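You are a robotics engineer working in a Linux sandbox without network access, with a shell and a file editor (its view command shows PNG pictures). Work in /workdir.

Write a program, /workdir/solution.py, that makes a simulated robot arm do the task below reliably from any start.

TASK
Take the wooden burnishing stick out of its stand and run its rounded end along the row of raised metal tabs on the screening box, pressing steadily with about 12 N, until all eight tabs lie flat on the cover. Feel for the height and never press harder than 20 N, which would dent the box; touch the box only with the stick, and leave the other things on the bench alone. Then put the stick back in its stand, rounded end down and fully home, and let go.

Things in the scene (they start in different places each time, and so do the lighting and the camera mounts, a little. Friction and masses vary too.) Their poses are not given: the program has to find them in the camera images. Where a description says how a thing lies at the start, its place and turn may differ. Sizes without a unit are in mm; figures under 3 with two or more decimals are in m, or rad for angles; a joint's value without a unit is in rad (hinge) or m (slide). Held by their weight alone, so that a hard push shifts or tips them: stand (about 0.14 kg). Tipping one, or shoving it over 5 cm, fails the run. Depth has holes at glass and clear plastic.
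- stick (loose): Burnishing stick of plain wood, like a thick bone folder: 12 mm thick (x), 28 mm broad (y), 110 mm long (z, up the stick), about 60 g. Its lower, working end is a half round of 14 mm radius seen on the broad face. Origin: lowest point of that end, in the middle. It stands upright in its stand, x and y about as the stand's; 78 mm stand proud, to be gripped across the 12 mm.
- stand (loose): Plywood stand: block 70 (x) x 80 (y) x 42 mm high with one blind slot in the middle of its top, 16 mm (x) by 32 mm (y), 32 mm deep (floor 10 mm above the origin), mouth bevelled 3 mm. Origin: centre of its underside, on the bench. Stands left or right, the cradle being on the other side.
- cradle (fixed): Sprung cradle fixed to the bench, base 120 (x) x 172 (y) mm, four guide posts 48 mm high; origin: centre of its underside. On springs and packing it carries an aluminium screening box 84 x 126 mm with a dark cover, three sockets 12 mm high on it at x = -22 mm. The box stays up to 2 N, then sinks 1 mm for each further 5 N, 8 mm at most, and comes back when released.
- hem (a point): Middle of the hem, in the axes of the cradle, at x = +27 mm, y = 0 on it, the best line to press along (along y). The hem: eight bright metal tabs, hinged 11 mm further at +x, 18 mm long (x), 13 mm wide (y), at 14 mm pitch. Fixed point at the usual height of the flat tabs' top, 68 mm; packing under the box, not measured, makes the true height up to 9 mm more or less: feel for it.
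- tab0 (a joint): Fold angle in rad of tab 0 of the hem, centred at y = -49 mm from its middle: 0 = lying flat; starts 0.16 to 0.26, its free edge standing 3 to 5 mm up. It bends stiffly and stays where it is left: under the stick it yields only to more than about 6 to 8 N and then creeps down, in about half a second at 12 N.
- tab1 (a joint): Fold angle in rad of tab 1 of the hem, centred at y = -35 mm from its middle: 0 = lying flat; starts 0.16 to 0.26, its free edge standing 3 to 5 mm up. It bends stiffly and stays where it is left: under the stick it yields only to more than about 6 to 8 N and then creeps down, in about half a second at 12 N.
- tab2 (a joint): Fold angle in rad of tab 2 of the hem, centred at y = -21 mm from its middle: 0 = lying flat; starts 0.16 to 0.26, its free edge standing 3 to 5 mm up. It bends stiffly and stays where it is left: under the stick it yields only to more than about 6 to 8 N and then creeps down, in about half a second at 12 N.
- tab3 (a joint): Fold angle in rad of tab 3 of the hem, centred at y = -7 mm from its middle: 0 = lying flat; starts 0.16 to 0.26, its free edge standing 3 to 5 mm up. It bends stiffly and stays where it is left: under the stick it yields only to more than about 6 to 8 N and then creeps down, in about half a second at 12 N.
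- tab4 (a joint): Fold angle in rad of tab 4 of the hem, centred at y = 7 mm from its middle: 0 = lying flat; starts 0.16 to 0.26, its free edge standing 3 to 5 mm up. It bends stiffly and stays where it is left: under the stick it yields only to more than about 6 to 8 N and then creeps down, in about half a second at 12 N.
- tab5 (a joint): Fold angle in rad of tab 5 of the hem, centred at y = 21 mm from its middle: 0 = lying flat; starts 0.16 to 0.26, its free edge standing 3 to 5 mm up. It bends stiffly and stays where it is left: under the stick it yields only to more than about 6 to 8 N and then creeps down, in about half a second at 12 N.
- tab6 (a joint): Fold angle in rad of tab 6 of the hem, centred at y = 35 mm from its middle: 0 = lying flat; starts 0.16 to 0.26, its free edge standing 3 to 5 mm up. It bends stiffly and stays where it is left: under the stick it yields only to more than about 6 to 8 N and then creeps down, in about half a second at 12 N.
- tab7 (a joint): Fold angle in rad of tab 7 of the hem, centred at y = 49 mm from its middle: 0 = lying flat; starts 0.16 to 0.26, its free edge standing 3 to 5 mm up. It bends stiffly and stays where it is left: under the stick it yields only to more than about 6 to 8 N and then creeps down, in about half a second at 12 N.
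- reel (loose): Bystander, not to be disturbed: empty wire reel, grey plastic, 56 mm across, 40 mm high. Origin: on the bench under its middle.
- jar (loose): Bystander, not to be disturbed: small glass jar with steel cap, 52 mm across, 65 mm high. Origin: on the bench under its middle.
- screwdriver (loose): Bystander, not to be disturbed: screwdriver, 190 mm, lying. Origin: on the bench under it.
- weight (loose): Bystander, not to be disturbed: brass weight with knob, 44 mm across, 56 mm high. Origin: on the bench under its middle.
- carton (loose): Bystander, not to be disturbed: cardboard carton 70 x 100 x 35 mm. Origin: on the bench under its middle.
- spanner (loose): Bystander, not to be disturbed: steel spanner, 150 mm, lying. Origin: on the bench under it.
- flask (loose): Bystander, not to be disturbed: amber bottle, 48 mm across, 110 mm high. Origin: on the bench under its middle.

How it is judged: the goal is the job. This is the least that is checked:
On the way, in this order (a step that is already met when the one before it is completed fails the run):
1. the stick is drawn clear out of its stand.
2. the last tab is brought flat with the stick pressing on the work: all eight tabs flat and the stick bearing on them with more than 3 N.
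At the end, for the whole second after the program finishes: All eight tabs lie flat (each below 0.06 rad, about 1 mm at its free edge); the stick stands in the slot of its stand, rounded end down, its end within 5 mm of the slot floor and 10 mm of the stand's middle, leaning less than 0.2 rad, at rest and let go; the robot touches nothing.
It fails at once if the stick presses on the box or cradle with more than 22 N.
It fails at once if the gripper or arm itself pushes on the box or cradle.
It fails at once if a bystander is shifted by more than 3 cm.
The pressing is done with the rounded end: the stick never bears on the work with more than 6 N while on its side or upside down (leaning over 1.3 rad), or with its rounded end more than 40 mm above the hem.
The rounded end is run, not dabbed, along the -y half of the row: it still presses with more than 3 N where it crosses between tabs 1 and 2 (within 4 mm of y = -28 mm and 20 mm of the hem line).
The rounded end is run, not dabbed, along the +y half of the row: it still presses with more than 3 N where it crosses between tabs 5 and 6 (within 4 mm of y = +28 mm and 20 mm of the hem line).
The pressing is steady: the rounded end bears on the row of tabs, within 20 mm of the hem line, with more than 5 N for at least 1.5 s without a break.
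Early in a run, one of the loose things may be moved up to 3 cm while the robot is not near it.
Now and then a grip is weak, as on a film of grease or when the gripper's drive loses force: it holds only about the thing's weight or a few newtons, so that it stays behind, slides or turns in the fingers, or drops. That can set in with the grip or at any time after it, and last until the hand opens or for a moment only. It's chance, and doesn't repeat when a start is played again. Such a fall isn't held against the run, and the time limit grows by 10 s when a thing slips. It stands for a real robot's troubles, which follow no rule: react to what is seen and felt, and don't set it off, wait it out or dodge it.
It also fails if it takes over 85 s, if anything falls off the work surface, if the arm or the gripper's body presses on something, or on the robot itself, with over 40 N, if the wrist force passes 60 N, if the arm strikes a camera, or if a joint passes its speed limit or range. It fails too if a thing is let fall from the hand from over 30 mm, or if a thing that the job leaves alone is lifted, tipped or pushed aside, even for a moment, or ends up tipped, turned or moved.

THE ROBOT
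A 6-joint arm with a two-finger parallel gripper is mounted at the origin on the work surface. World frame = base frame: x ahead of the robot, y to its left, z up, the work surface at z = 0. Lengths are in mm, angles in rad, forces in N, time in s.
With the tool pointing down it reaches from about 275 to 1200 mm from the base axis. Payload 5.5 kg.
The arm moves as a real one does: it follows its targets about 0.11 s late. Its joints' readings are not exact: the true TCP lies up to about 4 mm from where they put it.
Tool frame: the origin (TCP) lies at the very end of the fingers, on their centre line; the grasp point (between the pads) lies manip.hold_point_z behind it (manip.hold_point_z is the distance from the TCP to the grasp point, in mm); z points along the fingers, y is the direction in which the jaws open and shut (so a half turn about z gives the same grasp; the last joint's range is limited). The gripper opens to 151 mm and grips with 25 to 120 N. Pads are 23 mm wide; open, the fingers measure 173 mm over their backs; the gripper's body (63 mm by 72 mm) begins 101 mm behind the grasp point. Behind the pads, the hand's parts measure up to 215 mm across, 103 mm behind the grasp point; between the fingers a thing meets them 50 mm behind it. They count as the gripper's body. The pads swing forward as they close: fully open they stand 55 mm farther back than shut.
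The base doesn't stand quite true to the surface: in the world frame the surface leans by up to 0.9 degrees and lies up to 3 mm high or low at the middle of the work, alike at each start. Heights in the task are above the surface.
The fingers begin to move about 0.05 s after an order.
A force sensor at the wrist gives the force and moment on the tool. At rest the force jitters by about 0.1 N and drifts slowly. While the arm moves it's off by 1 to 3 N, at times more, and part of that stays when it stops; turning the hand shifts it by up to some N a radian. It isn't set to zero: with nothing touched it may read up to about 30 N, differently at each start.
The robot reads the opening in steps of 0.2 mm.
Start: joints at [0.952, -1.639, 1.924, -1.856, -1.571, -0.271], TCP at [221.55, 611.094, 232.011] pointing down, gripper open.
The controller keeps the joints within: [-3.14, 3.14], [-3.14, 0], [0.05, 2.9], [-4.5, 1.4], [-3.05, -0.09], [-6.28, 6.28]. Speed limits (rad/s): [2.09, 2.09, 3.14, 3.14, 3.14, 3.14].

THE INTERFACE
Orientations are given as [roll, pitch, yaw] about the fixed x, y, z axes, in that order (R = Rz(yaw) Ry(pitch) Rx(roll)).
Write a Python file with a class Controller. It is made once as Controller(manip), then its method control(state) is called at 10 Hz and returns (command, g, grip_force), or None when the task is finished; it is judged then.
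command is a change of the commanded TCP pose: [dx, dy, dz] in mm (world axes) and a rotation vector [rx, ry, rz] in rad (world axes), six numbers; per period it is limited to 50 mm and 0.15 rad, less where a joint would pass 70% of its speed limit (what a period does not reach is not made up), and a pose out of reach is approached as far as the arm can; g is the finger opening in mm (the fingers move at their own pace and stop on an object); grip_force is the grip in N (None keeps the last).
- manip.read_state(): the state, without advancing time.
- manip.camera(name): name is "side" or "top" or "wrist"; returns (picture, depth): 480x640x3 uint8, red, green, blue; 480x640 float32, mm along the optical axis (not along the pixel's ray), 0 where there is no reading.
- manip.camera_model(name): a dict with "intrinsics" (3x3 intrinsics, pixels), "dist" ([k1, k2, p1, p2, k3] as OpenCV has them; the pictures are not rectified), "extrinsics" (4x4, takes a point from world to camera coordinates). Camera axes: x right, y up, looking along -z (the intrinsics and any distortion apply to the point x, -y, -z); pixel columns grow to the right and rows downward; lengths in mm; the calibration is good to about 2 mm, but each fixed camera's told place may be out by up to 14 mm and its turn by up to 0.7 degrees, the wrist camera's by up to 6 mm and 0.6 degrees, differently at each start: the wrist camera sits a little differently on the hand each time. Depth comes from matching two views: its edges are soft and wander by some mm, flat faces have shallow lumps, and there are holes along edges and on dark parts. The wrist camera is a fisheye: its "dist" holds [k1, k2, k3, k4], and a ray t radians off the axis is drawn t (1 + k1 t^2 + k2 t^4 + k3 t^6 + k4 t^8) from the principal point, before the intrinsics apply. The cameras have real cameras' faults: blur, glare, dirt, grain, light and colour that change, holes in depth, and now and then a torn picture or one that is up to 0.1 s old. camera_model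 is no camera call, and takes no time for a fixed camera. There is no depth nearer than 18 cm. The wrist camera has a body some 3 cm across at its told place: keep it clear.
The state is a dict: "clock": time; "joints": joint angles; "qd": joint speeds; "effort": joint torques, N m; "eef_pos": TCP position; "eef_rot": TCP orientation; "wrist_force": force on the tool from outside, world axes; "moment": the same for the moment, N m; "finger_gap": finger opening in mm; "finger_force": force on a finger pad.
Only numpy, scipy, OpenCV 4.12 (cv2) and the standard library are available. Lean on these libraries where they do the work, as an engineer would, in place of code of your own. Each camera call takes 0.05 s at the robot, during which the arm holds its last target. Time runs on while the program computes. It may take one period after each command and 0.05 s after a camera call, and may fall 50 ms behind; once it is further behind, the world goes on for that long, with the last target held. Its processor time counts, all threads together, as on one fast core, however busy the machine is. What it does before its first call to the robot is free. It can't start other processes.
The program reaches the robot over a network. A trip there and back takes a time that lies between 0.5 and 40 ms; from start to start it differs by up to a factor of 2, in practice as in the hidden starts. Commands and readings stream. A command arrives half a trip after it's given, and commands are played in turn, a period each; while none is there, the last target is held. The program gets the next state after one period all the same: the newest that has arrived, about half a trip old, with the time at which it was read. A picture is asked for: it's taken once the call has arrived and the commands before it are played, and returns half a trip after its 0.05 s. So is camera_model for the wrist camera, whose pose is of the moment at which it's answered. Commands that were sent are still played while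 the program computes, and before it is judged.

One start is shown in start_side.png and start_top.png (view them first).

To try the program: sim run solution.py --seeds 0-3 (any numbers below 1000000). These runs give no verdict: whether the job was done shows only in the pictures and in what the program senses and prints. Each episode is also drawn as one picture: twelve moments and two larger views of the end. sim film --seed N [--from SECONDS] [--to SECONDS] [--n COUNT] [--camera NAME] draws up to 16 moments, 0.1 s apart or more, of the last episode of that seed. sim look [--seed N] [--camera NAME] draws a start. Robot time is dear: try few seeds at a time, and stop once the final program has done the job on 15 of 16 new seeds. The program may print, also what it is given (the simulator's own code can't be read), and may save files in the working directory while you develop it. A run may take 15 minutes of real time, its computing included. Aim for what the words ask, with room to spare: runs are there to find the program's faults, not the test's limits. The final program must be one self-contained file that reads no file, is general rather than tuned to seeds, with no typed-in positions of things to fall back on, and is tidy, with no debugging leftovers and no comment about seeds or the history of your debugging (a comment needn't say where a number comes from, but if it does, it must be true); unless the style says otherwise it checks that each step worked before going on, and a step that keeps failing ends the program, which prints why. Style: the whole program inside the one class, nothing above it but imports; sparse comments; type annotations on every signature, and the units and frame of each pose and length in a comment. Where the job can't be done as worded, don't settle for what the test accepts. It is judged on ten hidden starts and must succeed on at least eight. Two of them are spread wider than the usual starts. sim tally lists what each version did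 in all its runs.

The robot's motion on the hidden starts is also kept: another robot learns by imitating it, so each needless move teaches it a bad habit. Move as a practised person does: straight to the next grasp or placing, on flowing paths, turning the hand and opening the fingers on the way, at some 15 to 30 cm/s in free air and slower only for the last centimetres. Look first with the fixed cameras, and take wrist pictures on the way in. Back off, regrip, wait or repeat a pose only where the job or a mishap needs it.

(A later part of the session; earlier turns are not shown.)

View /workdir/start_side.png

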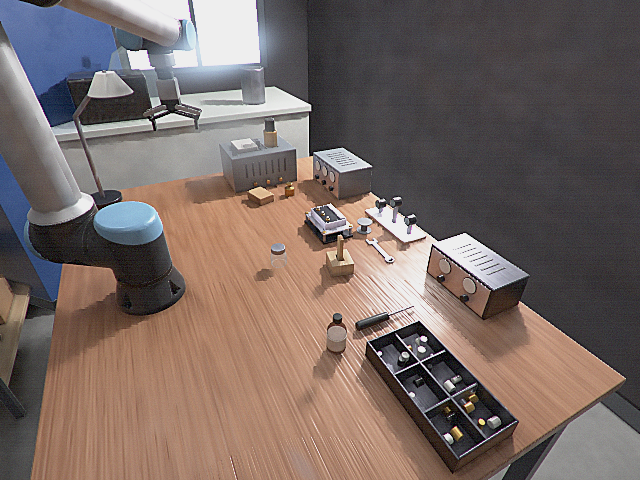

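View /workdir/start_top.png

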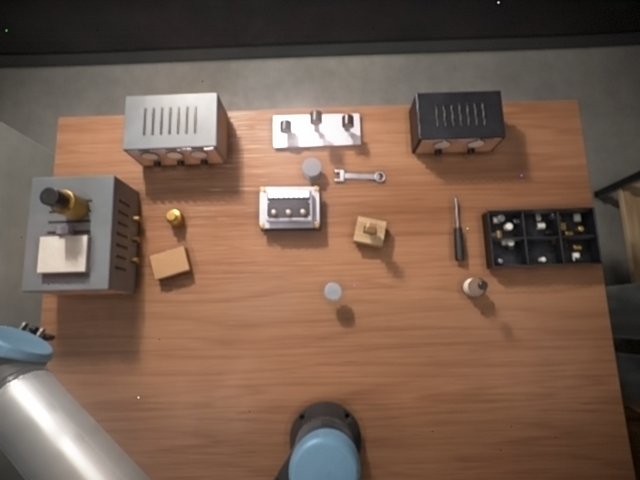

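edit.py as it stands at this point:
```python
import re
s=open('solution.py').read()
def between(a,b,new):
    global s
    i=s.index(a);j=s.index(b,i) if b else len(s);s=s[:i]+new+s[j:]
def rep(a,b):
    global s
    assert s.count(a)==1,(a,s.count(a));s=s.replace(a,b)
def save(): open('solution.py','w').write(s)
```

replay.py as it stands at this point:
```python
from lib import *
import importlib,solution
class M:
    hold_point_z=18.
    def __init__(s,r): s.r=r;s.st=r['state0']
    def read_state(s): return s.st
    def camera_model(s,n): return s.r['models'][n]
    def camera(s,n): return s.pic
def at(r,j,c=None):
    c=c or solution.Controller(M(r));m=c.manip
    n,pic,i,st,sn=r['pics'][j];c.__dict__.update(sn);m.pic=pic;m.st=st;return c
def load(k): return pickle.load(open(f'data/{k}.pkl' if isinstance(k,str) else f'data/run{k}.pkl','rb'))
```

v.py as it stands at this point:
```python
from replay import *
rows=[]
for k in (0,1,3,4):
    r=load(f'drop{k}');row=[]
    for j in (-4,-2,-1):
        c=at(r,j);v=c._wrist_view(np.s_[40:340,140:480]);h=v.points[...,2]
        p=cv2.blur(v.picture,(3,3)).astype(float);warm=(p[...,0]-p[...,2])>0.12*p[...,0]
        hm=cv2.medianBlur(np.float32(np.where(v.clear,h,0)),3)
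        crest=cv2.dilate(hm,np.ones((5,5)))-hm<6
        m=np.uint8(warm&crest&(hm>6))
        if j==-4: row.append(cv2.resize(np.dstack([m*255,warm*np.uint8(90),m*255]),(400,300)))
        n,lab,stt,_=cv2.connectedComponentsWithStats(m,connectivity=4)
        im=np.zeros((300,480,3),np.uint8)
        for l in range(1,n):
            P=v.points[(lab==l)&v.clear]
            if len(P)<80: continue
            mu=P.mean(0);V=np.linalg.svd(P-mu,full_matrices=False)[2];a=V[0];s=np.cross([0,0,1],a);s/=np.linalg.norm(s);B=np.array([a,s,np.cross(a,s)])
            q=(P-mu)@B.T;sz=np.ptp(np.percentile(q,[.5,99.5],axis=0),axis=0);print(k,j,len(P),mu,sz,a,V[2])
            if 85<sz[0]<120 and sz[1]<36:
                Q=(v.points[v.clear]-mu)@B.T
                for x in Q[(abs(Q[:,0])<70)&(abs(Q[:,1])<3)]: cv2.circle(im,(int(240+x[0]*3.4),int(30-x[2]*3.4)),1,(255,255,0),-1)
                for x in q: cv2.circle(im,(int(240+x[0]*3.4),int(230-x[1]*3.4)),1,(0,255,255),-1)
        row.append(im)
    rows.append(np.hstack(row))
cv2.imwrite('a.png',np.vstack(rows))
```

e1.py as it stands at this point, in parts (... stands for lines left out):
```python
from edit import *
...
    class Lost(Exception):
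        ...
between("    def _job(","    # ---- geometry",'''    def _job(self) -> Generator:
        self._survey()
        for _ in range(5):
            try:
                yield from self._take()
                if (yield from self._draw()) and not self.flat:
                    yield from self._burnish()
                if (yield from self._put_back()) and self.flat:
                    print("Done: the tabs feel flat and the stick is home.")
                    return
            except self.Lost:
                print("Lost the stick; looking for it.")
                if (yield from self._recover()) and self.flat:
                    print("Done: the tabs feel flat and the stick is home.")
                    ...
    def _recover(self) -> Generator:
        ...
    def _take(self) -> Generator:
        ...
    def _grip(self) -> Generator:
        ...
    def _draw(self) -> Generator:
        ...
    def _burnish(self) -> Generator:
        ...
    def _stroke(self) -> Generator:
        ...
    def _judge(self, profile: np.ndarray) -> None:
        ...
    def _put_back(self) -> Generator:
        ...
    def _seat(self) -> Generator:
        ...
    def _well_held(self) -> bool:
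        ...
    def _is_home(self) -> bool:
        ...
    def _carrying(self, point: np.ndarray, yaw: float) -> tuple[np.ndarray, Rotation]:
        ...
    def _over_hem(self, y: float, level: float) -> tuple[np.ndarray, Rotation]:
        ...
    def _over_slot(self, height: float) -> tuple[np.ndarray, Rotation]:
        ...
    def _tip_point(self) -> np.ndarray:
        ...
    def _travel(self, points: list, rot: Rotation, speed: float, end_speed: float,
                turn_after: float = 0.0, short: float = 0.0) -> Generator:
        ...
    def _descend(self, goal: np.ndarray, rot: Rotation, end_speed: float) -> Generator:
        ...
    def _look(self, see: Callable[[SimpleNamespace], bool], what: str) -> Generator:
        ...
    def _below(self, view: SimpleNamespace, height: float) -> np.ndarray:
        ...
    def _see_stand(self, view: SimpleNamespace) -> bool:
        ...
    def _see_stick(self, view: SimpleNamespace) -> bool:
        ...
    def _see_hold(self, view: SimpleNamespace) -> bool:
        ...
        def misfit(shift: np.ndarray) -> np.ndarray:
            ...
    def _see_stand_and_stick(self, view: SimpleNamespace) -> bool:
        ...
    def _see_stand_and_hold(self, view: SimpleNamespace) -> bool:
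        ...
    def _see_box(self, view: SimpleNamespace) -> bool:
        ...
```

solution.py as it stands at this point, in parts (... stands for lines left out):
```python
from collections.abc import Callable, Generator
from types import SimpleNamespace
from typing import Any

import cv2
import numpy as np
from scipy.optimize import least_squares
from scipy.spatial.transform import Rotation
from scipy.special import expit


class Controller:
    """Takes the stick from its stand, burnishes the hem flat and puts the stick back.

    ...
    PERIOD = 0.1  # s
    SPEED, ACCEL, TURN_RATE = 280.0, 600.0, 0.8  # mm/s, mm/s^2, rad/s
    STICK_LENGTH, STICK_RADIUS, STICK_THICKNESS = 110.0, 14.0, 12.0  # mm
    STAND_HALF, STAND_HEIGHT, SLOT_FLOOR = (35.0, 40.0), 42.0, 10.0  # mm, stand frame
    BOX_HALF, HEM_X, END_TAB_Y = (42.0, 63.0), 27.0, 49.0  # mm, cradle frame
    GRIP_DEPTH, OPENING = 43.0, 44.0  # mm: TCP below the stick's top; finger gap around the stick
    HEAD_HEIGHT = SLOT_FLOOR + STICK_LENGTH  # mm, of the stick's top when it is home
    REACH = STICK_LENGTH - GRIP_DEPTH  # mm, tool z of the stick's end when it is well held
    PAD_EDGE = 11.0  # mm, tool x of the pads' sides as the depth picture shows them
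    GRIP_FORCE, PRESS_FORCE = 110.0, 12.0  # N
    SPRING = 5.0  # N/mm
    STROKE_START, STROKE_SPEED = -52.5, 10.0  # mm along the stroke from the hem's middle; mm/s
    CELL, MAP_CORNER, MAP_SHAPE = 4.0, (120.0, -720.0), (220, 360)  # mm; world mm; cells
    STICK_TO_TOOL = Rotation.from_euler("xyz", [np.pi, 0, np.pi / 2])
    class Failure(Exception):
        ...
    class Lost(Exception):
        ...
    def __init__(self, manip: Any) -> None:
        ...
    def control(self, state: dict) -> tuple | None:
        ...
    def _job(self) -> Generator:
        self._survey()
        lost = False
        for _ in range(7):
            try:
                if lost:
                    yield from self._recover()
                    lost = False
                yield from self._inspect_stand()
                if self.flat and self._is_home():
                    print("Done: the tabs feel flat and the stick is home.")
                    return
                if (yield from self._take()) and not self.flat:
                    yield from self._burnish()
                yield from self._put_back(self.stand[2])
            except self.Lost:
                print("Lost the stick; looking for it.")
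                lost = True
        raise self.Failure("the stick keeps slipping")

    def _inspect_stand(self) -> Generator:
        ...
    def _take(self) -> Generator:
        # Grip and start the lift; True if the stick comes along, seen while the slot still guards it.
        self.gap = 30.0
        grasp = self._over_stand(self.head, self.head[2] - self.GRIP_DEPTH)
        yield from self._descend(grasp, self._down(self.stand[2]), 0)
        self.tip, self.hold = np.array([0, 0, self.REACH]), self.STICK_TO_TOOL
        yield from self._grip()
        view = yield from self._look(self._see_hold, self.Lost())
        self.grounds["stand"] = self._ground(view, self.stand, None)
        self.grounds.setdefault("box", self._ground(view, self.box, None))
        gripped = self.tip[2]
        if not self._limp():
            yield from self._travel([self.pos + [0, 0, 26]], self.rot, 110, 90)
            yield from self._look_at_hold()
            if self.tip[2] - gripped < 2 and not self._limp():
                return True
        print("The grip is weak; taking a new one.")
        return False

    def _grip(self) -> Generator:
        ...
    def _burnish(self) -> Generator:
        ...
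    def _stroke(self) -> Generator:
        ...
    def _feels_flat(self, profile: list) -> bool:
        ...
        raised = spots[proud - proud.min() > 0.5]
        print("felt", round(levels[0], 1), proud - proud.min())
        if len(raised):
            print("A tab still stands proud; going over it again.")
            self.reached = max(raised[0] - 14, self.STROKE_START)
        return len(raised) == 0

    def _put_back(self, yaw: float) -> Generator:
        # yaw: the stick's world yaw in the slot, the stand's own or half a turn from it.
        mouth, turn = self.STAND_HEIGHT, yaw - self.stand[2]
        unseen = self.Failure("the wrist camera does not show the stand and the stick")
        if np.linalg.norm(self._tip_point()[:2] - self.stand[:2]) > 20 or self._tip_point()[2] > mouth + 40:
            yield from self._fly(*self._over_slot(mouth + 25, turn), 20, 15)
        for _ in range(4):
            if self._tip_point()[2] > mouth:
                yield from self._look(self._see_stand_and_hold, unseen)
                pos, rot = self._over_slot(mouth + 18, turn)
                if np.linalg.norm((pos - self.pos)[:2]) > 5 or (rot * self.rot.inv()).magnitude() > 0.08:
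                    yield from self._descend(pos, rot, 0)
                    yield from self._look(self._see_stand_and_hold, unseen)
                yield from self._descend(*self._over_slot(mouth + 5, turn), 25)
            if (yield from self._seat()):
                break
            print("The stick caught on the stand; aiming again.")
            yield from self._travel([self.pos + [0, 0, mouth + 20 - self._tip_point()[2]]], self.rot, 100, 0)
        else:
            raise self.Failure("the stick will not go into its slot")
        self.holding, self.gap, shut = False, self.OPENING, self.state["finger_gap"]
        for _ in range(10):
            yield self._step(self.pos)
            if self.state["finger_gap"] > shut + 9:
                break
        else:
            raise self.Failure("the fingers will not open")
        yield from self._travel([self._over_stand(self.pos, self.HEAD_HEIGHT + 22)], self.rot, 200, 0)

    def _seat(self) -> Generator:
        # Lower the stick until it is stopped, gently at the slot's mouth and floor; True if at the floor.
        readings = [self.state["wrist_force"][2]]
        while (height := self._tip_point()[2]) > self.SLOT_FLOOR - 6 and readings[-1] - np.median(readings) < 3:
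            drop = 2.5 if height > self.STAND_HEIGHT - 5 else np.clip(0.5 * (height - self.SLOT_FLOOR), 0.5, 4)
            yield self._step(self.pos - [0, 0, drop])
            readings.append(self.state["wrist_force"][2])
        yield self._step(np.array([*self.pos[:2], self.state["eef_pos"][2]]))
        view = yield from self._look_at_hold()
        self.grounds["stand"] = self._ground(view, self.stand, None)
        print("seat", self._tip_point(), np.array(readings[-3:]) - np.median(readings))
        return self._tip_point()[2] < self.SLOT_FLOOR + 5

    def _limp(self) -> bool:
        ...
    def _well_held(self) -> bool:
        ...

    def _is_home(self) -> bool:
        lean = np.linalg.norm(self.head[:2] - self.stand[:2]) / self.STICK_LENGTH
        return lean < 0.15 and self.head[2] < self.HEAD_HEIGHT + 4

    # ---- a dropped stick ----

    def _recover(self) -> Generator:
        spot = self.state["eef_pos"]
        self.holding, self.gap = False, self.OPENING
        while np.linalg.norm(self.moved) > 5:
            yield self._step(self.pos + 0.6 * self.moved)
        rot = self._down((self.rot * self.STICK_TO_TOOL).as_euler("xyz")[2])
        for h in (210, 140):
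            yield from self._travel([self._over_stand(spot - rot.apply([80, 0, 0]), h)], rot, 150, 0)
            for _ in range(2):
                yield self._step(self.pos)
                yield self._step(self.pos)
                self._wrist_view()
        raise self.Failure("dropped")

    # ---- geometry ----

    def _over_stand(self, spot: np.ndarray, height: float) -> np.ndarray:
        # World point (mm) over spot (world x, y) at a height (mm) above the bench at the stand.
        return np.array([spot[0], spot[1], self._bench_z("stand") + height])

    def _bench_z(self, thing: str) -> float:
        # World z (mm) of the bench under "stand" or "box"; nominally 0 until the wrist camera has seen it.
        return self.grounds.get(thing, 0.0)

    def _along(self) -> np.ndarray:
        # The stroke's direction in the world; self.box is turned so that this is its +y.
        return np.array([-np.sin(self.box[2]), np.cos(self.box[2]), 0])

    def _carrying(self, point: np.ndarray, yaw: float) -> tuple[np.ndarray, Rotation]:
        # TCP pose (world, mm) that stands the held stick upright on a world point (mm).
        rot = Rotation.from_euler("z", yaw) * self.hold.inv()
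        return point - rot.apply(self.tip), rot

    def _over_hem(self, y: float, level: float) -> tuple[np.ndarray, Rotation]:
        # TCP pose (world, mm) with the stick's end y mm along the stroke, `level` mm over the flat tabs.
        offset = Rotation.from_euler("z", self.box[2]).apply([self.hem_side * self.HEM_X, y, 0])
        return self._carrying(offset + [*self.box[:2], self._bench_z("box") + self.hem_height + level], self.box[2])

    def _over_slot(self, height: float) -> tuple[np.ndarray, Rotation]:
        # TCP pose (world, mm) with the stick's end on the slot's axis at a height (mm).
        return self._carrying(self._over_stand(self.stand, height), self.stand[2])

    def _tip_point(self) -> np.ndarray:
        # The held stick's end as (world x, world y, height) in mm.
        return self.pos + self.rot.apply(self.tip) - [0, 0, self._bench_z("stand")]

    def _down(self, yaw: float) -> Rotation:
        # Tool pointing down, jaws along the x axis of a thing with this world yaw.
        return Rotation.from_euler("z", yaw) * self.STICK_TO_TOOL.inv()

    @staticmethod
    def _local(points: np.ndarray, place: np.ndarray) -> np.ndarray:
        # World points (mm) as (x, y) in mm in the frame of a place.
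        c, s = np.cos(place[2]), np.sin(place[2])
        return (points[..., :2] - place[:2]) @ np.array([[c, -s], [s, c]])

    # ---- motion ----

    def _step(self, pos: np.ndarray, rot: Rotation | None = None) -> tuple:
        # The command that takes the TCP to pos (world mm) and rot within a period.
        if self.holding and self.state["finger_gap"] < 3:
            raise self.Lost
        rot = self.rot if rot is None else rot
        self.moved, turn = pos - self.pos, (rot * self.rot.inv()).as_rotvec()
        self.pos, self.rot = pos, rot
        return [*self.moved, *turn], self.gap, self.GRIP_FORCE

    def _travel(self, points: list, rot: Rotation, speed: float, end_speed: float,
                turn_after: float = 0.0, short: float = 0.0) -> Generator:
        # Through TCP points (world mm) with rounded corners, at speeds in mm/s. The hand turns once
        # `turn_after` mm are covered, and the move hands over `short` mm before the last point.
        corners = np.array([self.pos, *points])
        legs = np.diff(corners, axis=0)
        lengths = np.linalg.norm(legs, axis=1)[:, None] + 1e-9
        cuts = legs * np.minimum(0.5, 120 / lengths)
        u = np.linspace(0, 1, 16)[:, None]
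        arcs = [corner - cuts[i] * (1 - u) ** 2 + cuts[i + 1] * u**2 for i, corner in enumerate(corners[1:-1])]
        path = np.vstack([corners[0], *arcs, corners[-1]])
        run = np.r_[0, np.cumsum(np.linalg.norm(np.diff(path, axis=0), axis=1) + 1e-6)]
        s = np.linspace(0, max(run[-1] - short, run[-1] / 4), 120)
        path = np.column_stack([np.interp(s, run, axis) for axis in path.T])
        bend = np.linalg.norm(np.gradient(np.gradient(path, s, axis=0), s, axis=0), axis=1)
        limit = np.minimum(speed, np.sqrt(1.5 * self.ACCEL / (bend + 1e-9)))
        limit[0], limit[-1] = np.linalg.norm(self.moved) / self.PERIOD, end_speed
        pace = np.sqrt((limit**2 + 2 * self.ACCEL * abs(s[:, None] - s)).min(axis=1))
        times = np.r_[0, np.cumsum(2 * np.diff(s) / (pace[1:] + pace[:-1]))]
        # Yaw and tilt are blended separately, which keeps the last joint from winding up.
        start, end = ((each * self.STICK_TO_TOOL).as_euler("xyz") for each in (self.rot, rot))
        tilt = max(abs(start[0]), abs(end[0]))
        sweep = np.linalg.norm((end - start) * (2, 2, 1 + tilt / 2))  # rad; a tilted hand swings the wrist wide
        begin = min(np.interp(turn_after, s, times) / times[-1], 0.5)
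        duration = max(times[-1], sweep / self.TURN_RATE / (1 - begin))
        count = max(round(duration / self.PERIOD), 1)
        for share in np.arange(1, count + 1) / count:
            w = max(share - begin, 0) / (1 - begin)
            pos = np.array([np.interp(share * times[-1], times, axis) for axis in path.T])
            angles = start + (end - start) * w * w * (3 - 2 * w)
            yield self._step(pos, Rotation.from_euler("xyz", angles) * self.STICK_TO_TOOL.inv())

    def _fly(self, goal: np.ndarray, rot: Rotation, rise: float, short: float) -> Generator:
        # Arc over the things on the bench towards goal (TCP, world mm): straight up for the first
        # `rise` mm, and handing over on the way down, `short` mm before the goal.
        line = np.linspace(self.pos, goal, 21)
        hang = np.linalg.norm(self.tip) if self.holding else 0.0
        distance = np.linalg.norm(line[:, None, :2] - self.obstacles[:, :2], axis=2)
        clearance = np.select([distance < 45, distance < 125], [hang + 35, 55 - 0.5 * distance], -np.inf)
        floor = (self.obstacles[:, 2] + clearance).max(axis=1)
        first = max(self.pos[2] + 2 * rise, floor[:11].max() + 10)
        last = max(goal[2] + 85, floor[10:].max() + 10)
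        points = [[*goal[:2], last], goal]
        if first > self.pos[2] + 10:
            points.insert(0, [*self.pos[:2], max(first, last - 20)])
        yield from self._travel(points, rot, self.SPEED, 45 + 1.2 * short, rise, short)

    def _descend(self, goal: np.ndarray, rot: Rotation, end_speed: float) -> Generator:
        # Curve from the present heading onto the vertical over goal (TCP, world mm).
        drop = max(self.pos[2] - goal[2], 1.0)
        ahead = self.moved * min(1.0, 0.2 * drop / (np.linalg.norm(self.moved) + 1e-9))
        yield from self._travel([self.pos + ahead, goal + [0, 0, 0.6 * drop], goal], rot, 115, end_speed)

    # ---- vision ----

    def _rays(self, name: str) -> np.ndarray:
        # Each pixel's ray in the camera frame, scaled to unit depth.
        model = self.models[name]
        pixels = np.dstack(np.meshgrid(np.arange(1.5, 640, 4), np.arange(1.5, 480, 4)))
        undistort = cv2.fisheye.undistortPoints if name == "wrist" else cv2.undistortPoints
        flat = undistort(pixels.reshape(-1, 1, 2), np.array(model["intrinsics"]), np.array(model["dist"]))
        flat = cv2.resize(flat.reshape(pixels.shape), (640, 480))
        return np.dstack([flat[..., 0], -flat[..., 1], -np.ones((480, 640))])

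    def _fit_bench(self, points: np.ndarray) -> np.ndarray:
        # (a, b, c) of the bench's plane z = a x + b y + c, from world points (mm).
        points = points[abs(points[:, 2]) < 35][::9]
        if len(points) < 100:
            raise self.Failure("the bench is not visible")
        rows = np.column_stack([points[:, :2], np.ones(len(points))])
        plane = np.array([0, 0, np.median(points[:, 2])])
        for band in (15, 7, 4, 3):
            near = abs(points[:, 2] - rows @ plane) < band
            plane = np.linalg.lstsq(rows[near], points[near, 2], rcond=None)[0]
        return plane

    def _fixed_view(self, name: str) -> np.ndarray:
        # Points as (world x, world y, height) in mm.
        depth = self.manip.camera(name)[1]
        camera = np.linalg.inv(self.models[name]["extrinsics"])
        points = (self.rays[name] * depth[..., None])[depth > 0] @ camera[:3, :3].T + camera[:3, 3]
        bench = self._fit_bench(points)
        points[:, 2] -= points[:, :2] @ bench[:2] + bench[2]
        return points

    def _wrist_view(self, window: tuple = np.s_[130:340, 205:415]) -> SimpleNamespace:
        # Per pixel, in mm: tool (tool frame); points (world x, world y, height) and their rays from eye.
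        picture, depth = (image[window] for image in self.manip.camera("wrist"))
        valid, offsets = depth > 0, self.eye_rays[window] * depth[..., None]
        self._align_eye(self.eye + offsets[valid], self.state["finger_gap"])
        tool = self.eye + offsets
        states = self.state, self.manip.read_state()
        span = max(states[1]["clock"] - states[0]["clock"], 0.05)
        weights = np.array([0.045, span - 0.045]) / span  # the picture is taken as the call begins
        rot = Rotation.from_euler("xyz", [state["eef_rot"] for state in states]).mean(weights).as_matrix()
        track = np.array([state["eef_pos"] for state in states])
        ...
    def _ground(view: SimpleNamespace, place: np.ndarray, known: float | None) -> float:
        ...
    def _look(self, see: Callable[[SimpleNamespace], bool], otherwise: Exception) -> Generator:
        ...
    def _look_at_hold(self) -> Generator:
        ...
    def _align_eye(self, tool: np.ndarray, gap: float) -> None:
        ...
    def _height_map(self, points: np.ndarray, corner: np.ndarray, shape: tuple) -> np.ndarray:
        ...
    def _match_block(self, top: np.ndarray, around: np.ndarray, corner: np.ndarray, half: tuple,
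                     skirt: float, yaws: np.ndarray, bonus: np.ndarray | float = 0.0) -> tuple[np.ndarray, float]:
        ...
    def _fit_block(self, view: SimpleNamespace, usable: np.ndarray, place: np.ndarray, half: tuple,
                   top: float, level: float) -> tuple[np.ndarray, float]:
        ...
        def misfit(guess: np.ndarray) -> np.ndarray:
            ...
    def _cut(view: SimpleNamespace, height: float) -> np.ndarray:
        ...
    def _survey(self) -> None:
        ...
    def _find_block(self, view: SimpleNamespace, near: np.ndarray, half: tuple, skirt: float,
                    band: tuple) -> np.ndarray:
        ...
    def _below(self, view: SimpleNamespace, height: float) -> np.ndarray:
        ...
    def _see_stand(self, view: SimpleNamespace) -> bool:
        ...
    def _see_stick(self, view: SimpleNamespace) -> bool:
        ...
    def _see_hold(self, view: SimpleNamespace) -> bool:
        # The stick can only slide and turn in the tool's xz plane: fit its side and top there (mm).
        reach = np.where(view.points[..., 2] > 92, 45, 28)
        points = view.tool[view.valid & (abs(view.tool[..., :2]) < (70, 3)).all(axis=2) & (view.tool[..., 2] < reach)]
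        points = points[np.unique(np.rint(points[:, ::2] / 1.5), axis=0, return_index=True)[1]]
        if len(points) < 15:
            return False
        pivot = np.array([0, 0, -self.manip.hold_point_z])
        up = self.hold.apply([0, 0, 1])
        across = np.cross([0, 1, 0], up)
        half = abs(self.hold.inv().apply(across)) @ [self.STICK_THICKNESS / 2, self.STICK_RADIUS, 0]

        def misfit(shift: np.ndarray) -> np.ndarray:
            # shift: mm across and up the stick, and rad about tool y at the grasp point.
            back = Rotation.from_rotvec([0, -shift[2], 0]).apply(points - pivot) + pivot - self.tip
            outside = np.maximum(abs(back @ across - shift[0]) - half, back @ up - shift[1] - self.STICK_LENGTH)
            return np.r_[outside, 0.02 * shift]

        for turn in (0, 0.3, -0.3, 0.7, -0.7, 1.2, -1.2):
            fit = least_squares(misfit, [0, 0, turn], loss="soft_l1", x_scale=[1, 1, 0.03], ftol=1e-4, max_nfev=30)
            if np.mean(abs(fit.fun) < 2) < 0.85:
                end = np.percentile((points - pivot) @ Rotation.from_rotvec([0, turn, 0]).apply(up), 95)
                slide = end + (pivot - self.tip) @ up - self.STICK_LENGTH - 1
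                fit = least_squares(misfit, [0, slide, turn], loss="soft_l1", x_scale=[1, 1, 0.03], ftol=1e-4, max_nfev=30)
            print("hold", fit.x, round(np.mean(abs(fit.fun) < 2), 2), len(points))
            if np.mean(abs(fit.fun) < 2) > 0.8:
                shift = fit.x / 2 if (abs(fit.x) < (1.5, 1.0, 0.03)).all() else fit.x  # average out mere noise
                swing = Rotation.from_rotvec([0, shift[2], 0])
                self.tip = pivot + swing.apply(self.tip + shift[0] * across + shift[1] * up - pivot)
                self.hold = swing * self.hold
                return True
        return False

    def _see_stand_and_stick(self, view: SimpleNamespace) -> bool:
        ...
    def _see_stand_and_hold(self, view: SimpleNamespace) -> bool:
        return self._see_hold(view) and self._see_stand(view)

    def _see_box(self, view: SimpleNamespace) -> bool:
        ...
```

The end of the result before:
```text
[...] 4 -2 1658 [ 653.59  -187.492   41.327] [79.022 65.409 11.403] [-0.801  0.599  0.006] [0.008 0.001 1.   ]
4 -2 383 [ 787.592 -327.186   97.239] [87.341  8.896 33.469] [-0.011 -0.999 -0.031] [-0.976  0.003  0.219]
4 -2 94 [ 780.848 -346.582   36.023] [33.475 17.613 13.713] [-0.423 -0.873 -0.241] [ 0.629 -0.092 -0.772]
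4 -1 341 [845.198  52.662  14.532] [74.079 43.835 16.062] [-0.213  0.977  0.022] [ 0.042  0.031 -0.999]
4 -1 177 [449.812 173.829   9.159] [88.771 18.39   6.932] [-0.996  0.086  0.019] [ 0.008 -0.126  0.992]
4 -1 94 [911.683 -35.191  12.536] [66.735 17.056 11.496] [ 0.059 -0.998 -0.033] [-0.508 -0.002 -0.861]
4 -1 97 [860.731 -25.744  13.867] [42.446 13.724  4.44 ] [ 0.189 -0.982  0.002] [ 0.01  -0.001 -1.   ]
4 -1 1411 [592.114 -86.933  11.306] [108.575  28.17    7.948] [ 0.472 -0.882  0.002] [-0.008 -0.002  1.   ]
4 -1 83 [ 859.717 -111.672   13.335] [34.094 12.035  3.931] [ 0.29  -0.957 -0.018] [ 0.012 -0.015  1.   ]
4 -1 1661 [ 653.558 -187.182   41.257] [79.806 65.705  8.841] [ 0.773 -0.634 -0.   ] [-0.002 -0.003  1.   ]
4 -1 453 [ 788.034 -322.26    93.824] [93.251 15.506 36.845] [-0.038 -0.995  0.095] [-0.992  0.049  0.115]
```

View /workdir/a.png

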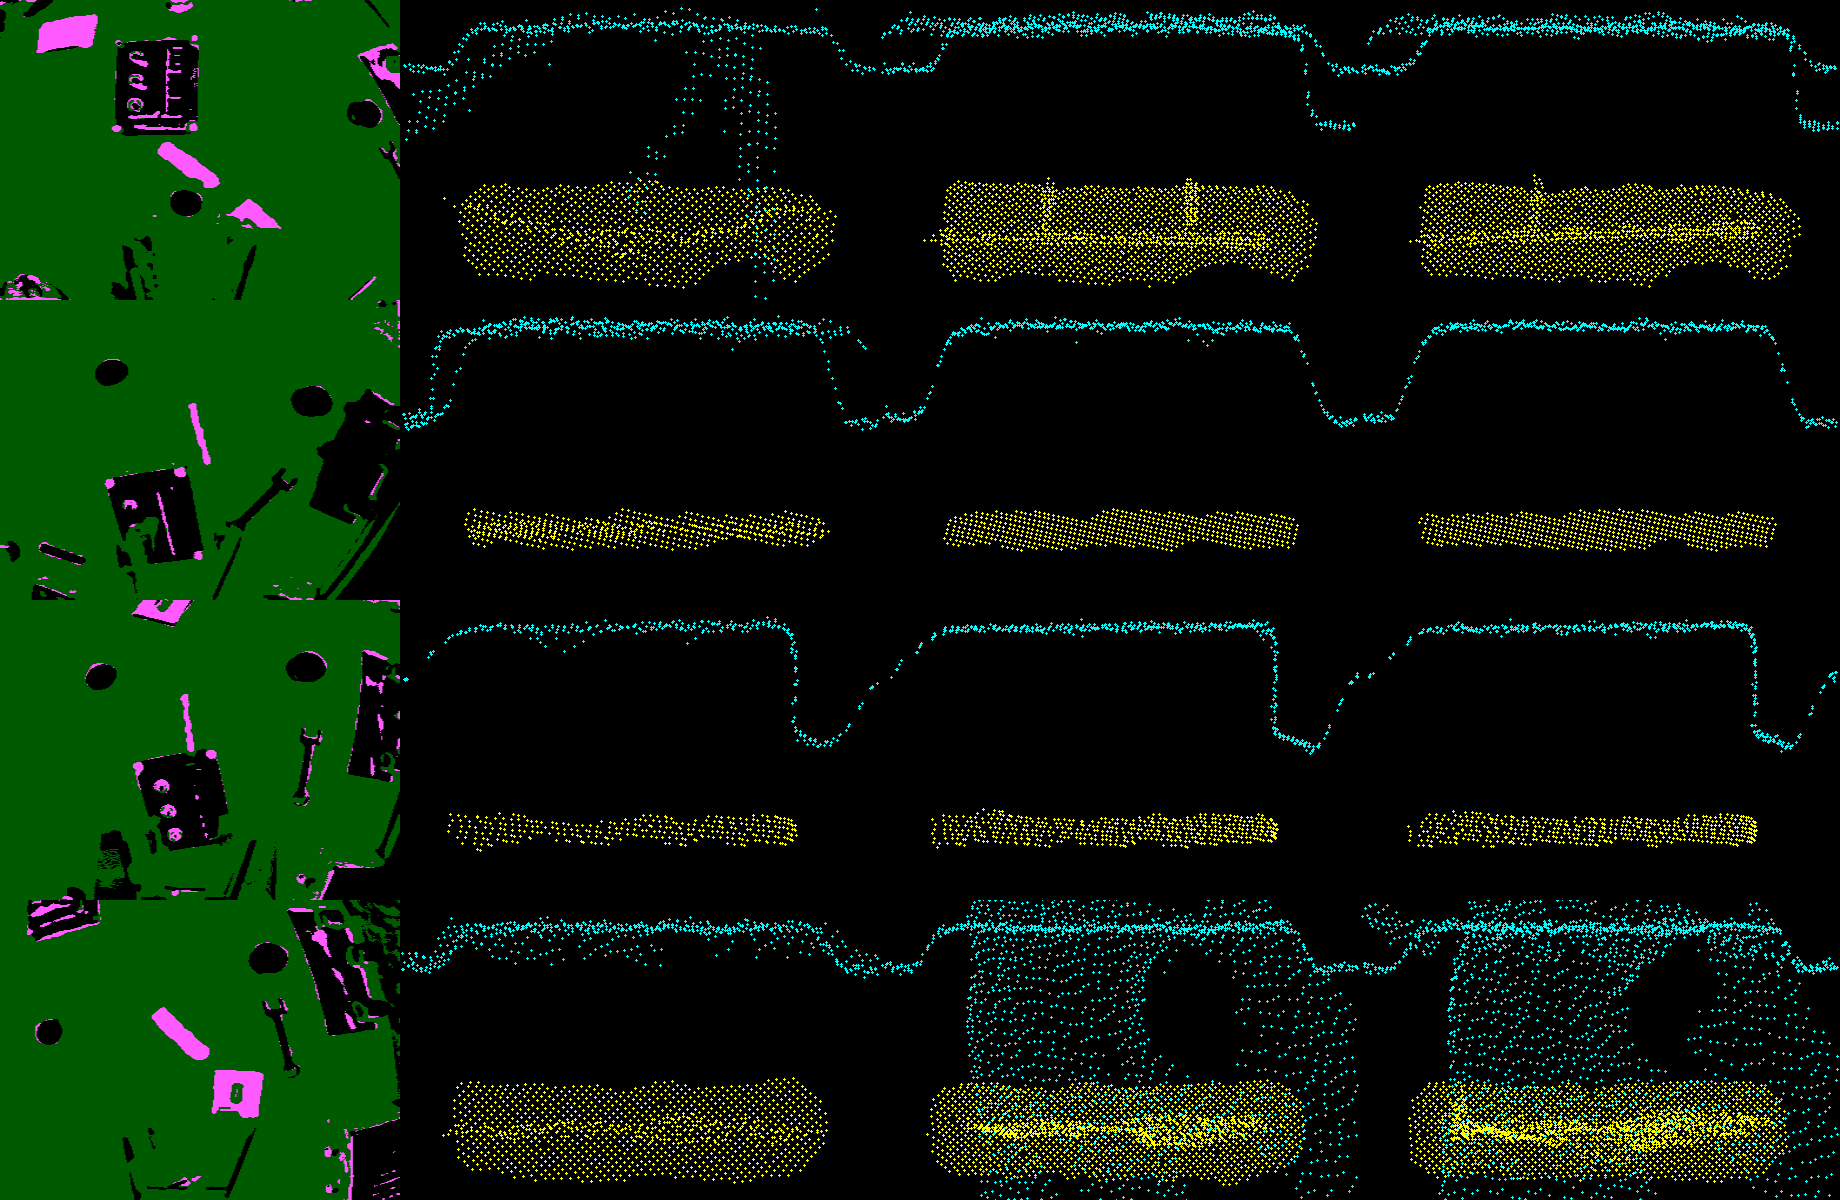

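```bash
cd /workdir; cat > e4.py <<'E'
from edit import *
import edit
rep("import least_squares\n","import least_squares, minimize\nfrom scipy.spatial import ConvexHull\n")
rep("from types import","from itertools import product\nfrom types import")
rep('''height: float) -> tuple[np.ndarray, Rotation]:
        # TCP pose (world, mm) with the stick's end on the slot's axis at a height (mm).
        return self._carrying(self._over_stand(self.stand, height), self.stand[2])''','''height: float, turn: float) -> tuple[np.ndarray, Rotation]:
        # TCP pose (world, mm) with the stick's end on the slot's axis at a height (mm), `turn` rad from the stand.
        return self._carrying(self._over_stand(self.stand, height), self.stand[2] + turn)''')
rep("self._put_back(self.stand[2])","self._put_back()")
rep('''(self, yaw: float) -> Generator:
        # yaw: the stick's world yaw in the slot, the stand's own or half a turn from it.
        mouth, turn = self.STAND_HEIGHT, yaw - self.stand[2]
''','''(self, turn: float = 0.0) -> Generator:
        # turn: the stick's yaw (rad) in the stand's frame, none or half a turn.
        mouth = self.STAND_HEIGHT
''')
rep('''        if not self._limp():
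            yield from self._travel([self.pos + [0, 0, 26]], self.rot, 110, 90)
''','''        for pose in self._path([self.pos + [0, 0, 26]], self.rot, 110, 90):
            if self._limp():
                break
            yield self._step(*pose)
        else:
''')
rep('''    def _travel(self, points: list, rot: Rotation, speed: float, end_speed: float,
                turn_after: float = 0.0, short: float = 0.0) -> Generator:
        # Through TCP points (world mm) with rounded corners, at speeds in mm/s. The hand turns once
        # `turn_after` mm are covered, and the move hands over `short` mm before the last point.
''','''    def _travel(self, points: list, rot: Rotation, speed: float, end_speed: float,
                turn_after: float = 0.0, short: float = 0.0) -> Generator:
        # Follows _path; units as there.
        for pose in self._path(points, rot, speed, end_speed, turn_after, short):
            yield self._step(*pose)

    def _path(self, points: list, rot: Rotation, speed: float, end_speed: float,
              turn_after: float = 0.0, short: float = 0.0) -> Generator:
        # A TCP pose per period through points (world mm), corners rounded, speeds in mm/s. The hand
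        # turns once `turn_after` mm are covered, and the path ends `short` mm before the last point.
''')
rep('yield self._step(pos, Rotation.from_euler("xyz", angles) * self.STICK_TO_TOOL.inv())','yield pos, Rotation.from_euler("xyz", angles) * self.STICK_TO_TOOL.inv()')
rep('''        while (height := self._tip_point()[2]) > self.SLOT_FLOOR - 6 and readings[-1] - np.median(readings) < 3:
''','''        while readings[-1] - np.median(readings) < 3:
            height = self._tip_point()[2]
            if height < self.SLOT_FLOOR - (1 if self._limp() else 6):
                break
''')
rep('''        hang = np.linalg.norm(self.tip) if self.holding else 0.0
        distance = np.linalg.norm(line[:, None, :2] - self.obstacles[:, :2], axis=2)
        clearance = np.select([distance < 45, distance < 125], [hang + 35, 55 - 0.5 * distance], -np.inf)
        floor = (self.obstacles[:, 2] + clearance).max(axis=1)
''','''        floor = self._safe_z(line)
''')
rep("        line = np.linspace(self.pos, goal, 21)\n        floor = self._safe_z(line)","        floor = self._safe_z(np.linspace(self.pos, goal, 21))")
rep("    def _fly(",'''    def _safe_z(self, spots: np.ndarray) -> np.ndarray:
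        # Least TCP z (world mm) at each spot (world mm) that clears the things below the hand and its load.
        hang = np.linalg.norm(self.tip) if self.holding else 0.0
        distance = np.linalg.norm(spots[:, None, :2] - self.obstacles[:, :2], axis=2)
        clearance = np.select([distance < 45, distance < 125], [hang + 35, 55 - 0.5 * distance], -np.inf)
        return (self.obstacles[:, 2] + clearance).max(axis=1)

    def _fly(''')
rep('''        reach = np.where(view.points[..., 2] > 92, 45, 28)
        points = view.tool[view.valid & (abs(view.tool[..., :2]) < (70, 3)).all(axis=2) & (view.tool[..., 2] < reach)]
''','''        aloft = (view.points[..., 2] > min(92, self.state["eef_pos"][2] - 30)) & (view.tool[..., 2] < 45)
        points = view.tool[view.valid & aloft & (abs(view.tool[..., :2]) < (70, 3)).all(axis=2)]
''')
rep("        return self._see_hold(view) and self._see_stand(view)",'''        tilted = self.rot.apply([0, 0, -1])[2] < 0.93  # the hand then hides the stand
        return self._see_hold(view) and (tilted or self._see_stand(view))''')
between("    def _recover(","    # ---- geometry",'''    def _recover(self) -> Generator:
        # Ends with the stick in its stand. A lying one is gripped at a slant, so that the hand can stand it up.
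        spot, heading = self.state["eef_pos"], self.moved / (np.linalg.norm(self.moved) + 1)  # world mm; direction
        self.holding, self.gap = False, self.OPENING
        while np.linalg.norm(self.moved) > 5:
            yield self._step(self.pos + 0.6 * self.moved)
        rot = self._down(self.stand[2])
        if np.linalg.norm(spot[:2] - self.stand[:2]) < 130:
            view = yield from self._lookout(self.stand, rot, 190)
            if self._see_stand_and_stick(view):
                return
        for offset in (0, -170, 170, 0):
            view = yield from self._lookout(spot + rot.apply([offset, 0, 0]), rot, 190)
            if lying := self._find_lying(view):
                break
        else:
            raise self.Failure("the dropped stick is nowhere to be seen")
        # A stick on edge shows its round end only from the side.
        aside = lying.axes[1] * np.copysign(170 * lying.on_edge, lying.axes[1] @ rot.apply([-1, 0, 0]))
        close = yield from self._lookout(lying.middle + aside, rot, 125)
        if again := self._find_lying(close):
            view, lying = close, again
        self._orient(lying, view, heading)
        yield from self._pick_up(lying, view)

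    def _lookout(self, spot: np.ndarray, rot: Rotation, height: float) -> Generator:
        # Returns a wide, still view from over spot (world mm), with the TCP at least at a height (mm).
        goal = self._over_stand(spot, height) - rot.apply([self.eye[0], 0, 0])
        goal[2] = max(goal[2], self._safe_z(np.linspace(self.pos, goal, 9)).max())
        rise = max(goal[2] - self.pos[2], 0)
        yield from self._travel([self.pos + [0, 0, rise], goal], rot, self.SPEED, 0, rise / 2)
        for _ in range(2):
            yield self._step(self.pos)
        return self._wrist_view(np.s_[40:340, 120:500])

    def _find_lying(self, view: SimpleNamespace) -> SimpleNamespace | None:
        # middle: (world x, world y, height) in mm; axes: world rows along, across and up; half: mm on those.
        heights = cv2.medianBlur(np.float32(view.points[..., 2] * view.clear), 3)
        crest = (heights > 6) & (cv2.dilate(heights, np.ones((5, 5))) - heights < 6)
        red, _, blue = cv2.split(np.float32(cv2.blur(view.picture, (3, 3))))
        wood = cv2.morphologyEx(np.uint8(crest & (blue < 0.88 * red)), cv2.MORPH_OPEN, np.ones((3, 3)))
        _, labels, stats, _ = cv2.connectedComponentsWithStats(wood, connectivity=4)
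        best, least = None, 3.0
        for label in np.flatnonzero(stats[:, cv2.CC_STAT_AREA] > 100)[1:]:
            points = view.points[(labels == label) & view.clear]
            along = np.linalg.svd(points - points.mean(axis=0), full_matrices=False)[2][0]
            across = np.cross([0, 0, 1], along) / (np.hypot(*along[:2]) + 1e-9)
            axes = np.array([along, across, np.cross(along, across)])
            low, high = np.percentile(points @ axes.T, [1, 99], axis=0)
            on_edge = high[1] - low[1] < 19
            half = np.array([self.STICK_LENGTH / 2, self.STICK_RADIUS, self.STICK_THICKNESS / 2])
            half = half[[0, 2, 1]] if on_edge else half
            middle = np.array([*(low + high)[:2] / 2, np.percentile(points @ axes[2], 65) - half[2]]) @ axes
            oddness = np.linalg.norm((high - low - 2 * half + (6, 1, 0))[:2] / (8, 2.5))
            if oddness < least and half[2] - 4 < middle[2] < 105 and abs(along[2]) < 0.85:
                best, least = SimpleNamespace(middle=middle, axes=axes, half=half, on_edge=on_edge), oddness
            if oddness < 4: print("lying", middle, high - low, oddness)
        return best

    def _orient(self, lying: SimpleNamespace, view: SimpleNamespace, heading: np.ndarray) -> None:
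        # Fit the stick's outline to the picture's edges either way round; axes[0] ends up leaving the round end.
        length, radius = self.STICK_LENGTH / 2, self.STICK_RADIUS
        face = [(radius - length - radius * np.sin(t), radius * np.cos(t)) for t in np.linspace(0, np.pi, 9)]
        model = np.array([(u, w, v) if lying.on_edge else (u, v, w)  # mm on lying.axes
                          for u, v in [*face, (length, radius), (length, -radius)]
                          for w in (-self.STICK_THICKNESS / 2, self.STICK_THICKNESS / 2)])
        image = np.log(np.float32(view.picture) + 20)
        edges = np.hypot(cv2.Sobel(image, -1, 1, 0), cv2.Sobel(image, -1, 0, 1)).sum(axis=2) ** 0.5
        spots = self._cut(view, lying.middle[2])

        def outside(shift: np.ndarray, flip: int, where: np.ndarray) -> np.ndarray:
            # mm from the outline, shifted by mm along and across and turned by mm at its ends.
            local = Rotation.from_euler("z", shift[2] / length).apply(model * (flip, 1, 1)) + [*shift[:2], 0]
            rays = lying.middle + local @ lying.axes - view.eye
            sides = ConvexHull(view.eye[:2] + rays[:, :2] * (lying.middle[2] - view.eye[2]) / rays[:, 2:]).equations
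            return (where @ sides[:, :2].T + sides[:, 2]).max(axis=-1)

        def cost(shift: np.ndarray, flip: int) -> float:
            return -np.average(edges, weights=np.exp(-outside(shift, flip, spots) ** 2 / 2) + 1e-9)

        near = abs(outside(np.zeros(3), 1, spots)) < 12
        edges, spots = edges[near], spots[near]
        fits = {}
        for flip in (1, -1):
            starts = np.array([[u, 0, 0] for u in range(-8, 9, 2)], float)
            start = starts[np.argmin([cost(start, flip) for start in starts])]
            options = {"initial_simplex": start + np.eye(4, 3, -1), "maxfev": 50}
            fits[flip] = minimize(cost, start, (flip,), "Nelder-Mead", options=options)
        # In doubt: a carried stick lands on its round end and topples forward.
        lead = fits[1].fun / fits[-1].fun - 1 + 0.01 * heading @ lying.axes[0]
        flip = 1 if lead > 0 else -1
        print("orient", lead, heading @ lying.axes[0], fits[flip].x, lying.axes[0] * flip)
        lying.middle = lying.middle + fits[flip].x[0] * lying.axes[0]
        lying.axes = lying.axes * [[flip], [flip], [1]]

    def _pick_up(self, lying: SimpleNamespace, view: SimpleNamespace) -> Generator:
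        along, across, up = lying.axes
        stick = Rotation.from_matrix(np.column_stack([across, up, along] if lying.on_edge else [-up, across, along]))
        ground = self._ground(view, lying.middle, None)
        end = lying.middle - lying.half[0] * along + [0, 0, ground]  # the round end, world mm
        seen = view.points[::2, ::2][view.clear[::2, ::2]]
        other = (abs((seen - lying.middle) @ lying.axes.T)[:, :2] > lying.half[:2] + (10, 12)).any(axis=1)
        seen = seen[other & (seen[:, 2] > 9) & (np.linalg.norm(seen - lying.middle, axis=1) < 170)]
        around_stick = np.vstack([seen, self._obstacles_beyond(lying.middle, 110)])
        around_stand = self._obstacles_beyond(self.stand, 80)
        options = []
        for slant, grip_at, side in product(np.radians([30, 45, 55, 65]), (85, 68), (1, -1)):  # rad; mm up the stick
            pointing = -np.cos(slant) * along - np.sin(slant) * up
            if pointing[2] > -0.65:
                continue
            rot = Rotation.from_matrix(np.column_stack([np.cross(side * across, pointing), side * across, pointing]))
            pos = end + grip_at * along + (4 + self.PAD_EDGE * np.cos(slant) - lying.half[2]) * up
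            self.tip, self.hold = rot.inv().apply(end - pos), rot.inv() * stick
            room = self._room(pos, rot, lying.half[1], around_stick)
            for turn in (0.0, np.pi):
                least = min(room, self._room(*self._over_slot(self.SLOT_FLOOR, turn), lying.half[1], around_stand))
                yaws = [(each * self.STICK_TO_TOOL).as_euler("xyz")[2] for each in (rot, self._over_slot(0, turn)[1])]
                merit = min(least, 25) - 15 * slant - abs(np.diff([0, *yaws, 0])).sum() + 0.1 * grip_at
                options.append((merit, len(options), least, pos, rot, self.tip, self.hold, turn))
        options = [option for option in options if option[2] > 0]
        if not options:
            raise self.Failure("there is no room to grip the dropped stick")
        *_, pos, rot, self.tip, self.hold, turn = max(options)
        print("pick", max(options)[:4], self.tip, (rot * self.STICK_TO_TOOL).as_euler("xyz"), turn)
        self.gap = 2 * lying.half[1] + 16
        cruise = self._bench_z("stand") + 200
        yield from self._travel([[*self.pos[:2], cruise], [*pos[:2], cruise], pos + [0, 0, 110]], rot, self.SPEED, 90)
        yield from self._descend(pos + [0, 0, 3], rot, 10)
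        # On the bench the fingers feel their way down; on anything else they keep clear.
        start = len(self.forces) - 1
        lowest = pos[2] - (7 if lying.middle[2] < 9 else 0)
        while self.pos[2] > lowest and self.forces[-1][2] - np.median(self.forces[start:], axis=0)[2] < 3:
            yield self._step(self.pos - [0, 0, 0.7])
        yield self._step(np.array([*self.pos[:2], self.state["eef_pos"][2] + 0.5]))
        yield from self._grip()
        goal, rot = self._over_slot(self.STAND_HEIGHT + 38, turn)
        yield from self._travel([[*pos[:2], cruise + 20], [*goal[:2], cruise + 20]], rot, self.SPEED, 0, 70)
        yield from self._look_at_hold()
        yield from self._descend(*self._over_slot(self.STAND_HEIGHT + 30, turn), 50)
        yield from self._put_back(turn)

    def _obstacles_beyond(self, spot: np.ndarray, distance: float) -> np.ndarray:
        # spot: world mm; distance: mm.
        return self.obstacles[np.linalg.norm(self.obstacles[:, :2] - spot[:2], axis=1) > distance]

    def _room(self, pos: np.ndarray, rot: Rotation, half_width: float, things: np.ndarray) -> float:
        # Clearance (mm) of the hand at a TCP pose (world mm) from things (world x, y, height) and from its base.
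        finger = half_width + 14
        balls = np.array([(0, side * y, z, radius) for side in (1, -1) for y, z, radius in (  # tool frame, mm
            (finger, -8, 12), (finger, -28, 12), (finger + 10, -50, 18), (45, -75, 22), (45, -105, 22))]
            + [(0, 0, z, 48) for z in range(-150, -380, -45)] + [(0, 0, -450, 100), (*self.eye, 35)])
        centres = pos + rot.apply(balls[:, :3])
        offsets = centres[:, None] - things
        offsets[..., 2] = np.maximum(offsets[..., 2], 0)
        wrist_reach = np.linalg.norm(centres[-2, :2])
        return min((np.linalg.norm(offsets, axis=2) - balls[:, 3:]).min(), wrist_reach - 330, 1150 - wrist_reach)

''')
save()
E
python3 e4.py; cat > v.py <<'E'
from replay import *
import time
for k in (0,1,3,4):
    r=load(f'drop{k}')
    for j in (-4,-3,-2,-1):
        c=at(r,j);t=time.process_time();v=c._wrist_view(np.s_[40:340,120:500]);print(k,j);l=c._find_lying(v)
        if l:
            c._orient(l,v,np.zeros(3))
            if j==-1:
                try: next(c._pick_up(l,v))
                except c.Failure as e: print(e)
                print(time.process_time()-t)
E
python3 v.py
```

```text
0 -4
lying [870.714 118.278   7.498] [95.879 22.712  8.07 ] 1.9929785874438173
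lying [453.127  87.331   6.255] [104.915  28.178   7.856] 0.4848599876453146
lying [59.297 35.327 52.253] [95.045 11.638 13.013] 1.1481638722611855
orient -0.04325404535606481 0.0 [ 1.872 -0.033 -0.939] [-0.278  0.961 -0.005]
0 -3
lying [865.619 120.948  -0.023] [83.352 18.129  9.186] 3.8462981987385763
lying [452.957  87.269   6.334] [104.971  27.559   8.005] 0.25441373098953063
orient -0.03794334741601746 0.0 [ 1.898  0.157 -1.049] [-0.28  0.96 -0.  ]
0 -2
lying [454.339  86.742   6.126] [105.312  27.962   7.378] 0.4182806315095053
orient -0.04874882123625879 0.0 [ 1.082 -0.393 -0.431] [-0.266  0.964 -0.003]
0 -1
lying [454.483  86.371   6.197] [106.425  27.57    7.201] 0.37917622064983453
orient -0.04298744656970188 0.0 [ 0.719 -0.456 -0.683] [-0.27   0.963 -0.003]
there is no room to grip the dropped stick
0.09734142800000001
1 -4
lying [604.045 -88.018  13.546] [100.866  10.704   8.099] 0.40932641045734824
orient 0.0014381776796692503 0.0 [-1.788  0.271 -0.419] [ 0.592 -0.806  0.011]
1 -3
lying [604.632 -88.372  13.546] [101.582  10.82    7.963] 0.31069548731639474
orient -0.00040694808698005236 0.0 [-0.495 -0.011 -0.386] [-0.592  0.806 -0.004]
1 -2
lying [604.782 -87.948  13.677] [100.676  10.883   8.146] 0.4181182543226511
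orient 0.000580972329886853 0.0 [-3.363  0.086  0.176] [ 0.584 -0.812  0.007]
1 -1
lying [604.61  -88.     13.565] [100.384  10.979   7.746] 0.45206661570514006
orient 0.0009213500123863572 0.0 [-3.234  0.27   0.01 ] [ 0.586 -0.81   0.009]
pick (np.float64(-12.99719871608282), 23, np.float64(2.2510787172614215), array([610.36 , -95.954,  11.587])) [-63.89    0.     23.888] [-0.427  0.    -2.516] 3.141592653589793
0.08937491399999997
3 -4
lying [550.927 -89.08   34.375] [100.778   8.674   9.166] 1.0136820157671287
orient 0.008497896022095164 0.0 [-5.241  0.06  -0.764] [ 0.209 -0.878  0.431]
3 -3
lying [550.917 -89.173  34.387] [99.026  8.965 11.234] 1.0243168244301033
orient 0.007109998930640238 0.0 [-4.968  0.079 -0.514] [ 0.204 -0.88   0.428]
3 -2
lying [551.621 -87.696  33.791] [100.069   9.583   7.958] 0.7502111264367151
orient 0.009824659130760693 0.0 [-3.539 -0.434 -0.181] [ 0.199 -0.876  0.439]
3 -1
lying [551.682 -88.826  34.494] [98.781  9.414  8.558] 0.9099321073407692
orient 0.012472915343673341 0.0 [-4.58  -0.241 -0.767] [ 0.211 -0.876  0.433]
pick (np.float64(15.030577458691074), 12, np.float64(21.134797333534422), array([553.686, -97.138,  41.269])) [49.654 -0.    46.512] [0.337 0.    0.236] 0.0
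0.10377244999999968
4 -4
lying [591.256 -88.138   5.803] [105.404  28.481   7.601] 0.6176604528703146
orient -0.027886655391048287 0.0 [-0.123  0.8   -0.097] [-0.46   0.888 -0.002]
4 -3
lying [590.769 -87.347   5.977] [105.842  28.102   7.651] 0.4972246826066897
orient -0.024244505864758015 0.0 [0.682 0.961 0.241] [-0.455  0.891 -0.002]
4 -2
lying [591.478 -86.856   6.053] [105.524  27.911   7.296] 0.4113540697585353
lying [ 787.555 -324.325   87.862] [78.298  8.545 21.264] 3.3594560520351946
orient -0.03257455021896527 0.0 [ 0.383  0.642 -0.405] [-0.463  0.886 -0.003]
4 -1
lying [591.726 -86.486   5.975] [106.618  27.812   7.441] 0.4609965505354143
lying [ 786.851 -330.305   88.213] [78.098  9.826 34.814] 3.271622285822836
orient -0.037690826201315586 0.0 [ 0.402  0.247 -0.972] [-0.472  0.882 -0.002]
pick (np.float64(19.1682015663568), 3, np.float64(34.898938530395554), array([577.746, -60.381,   9.641])) [-56.018   0.     64.19 ] [-0.788 -0.     0.492] 3.141592653589793
0.0990304580000001
```

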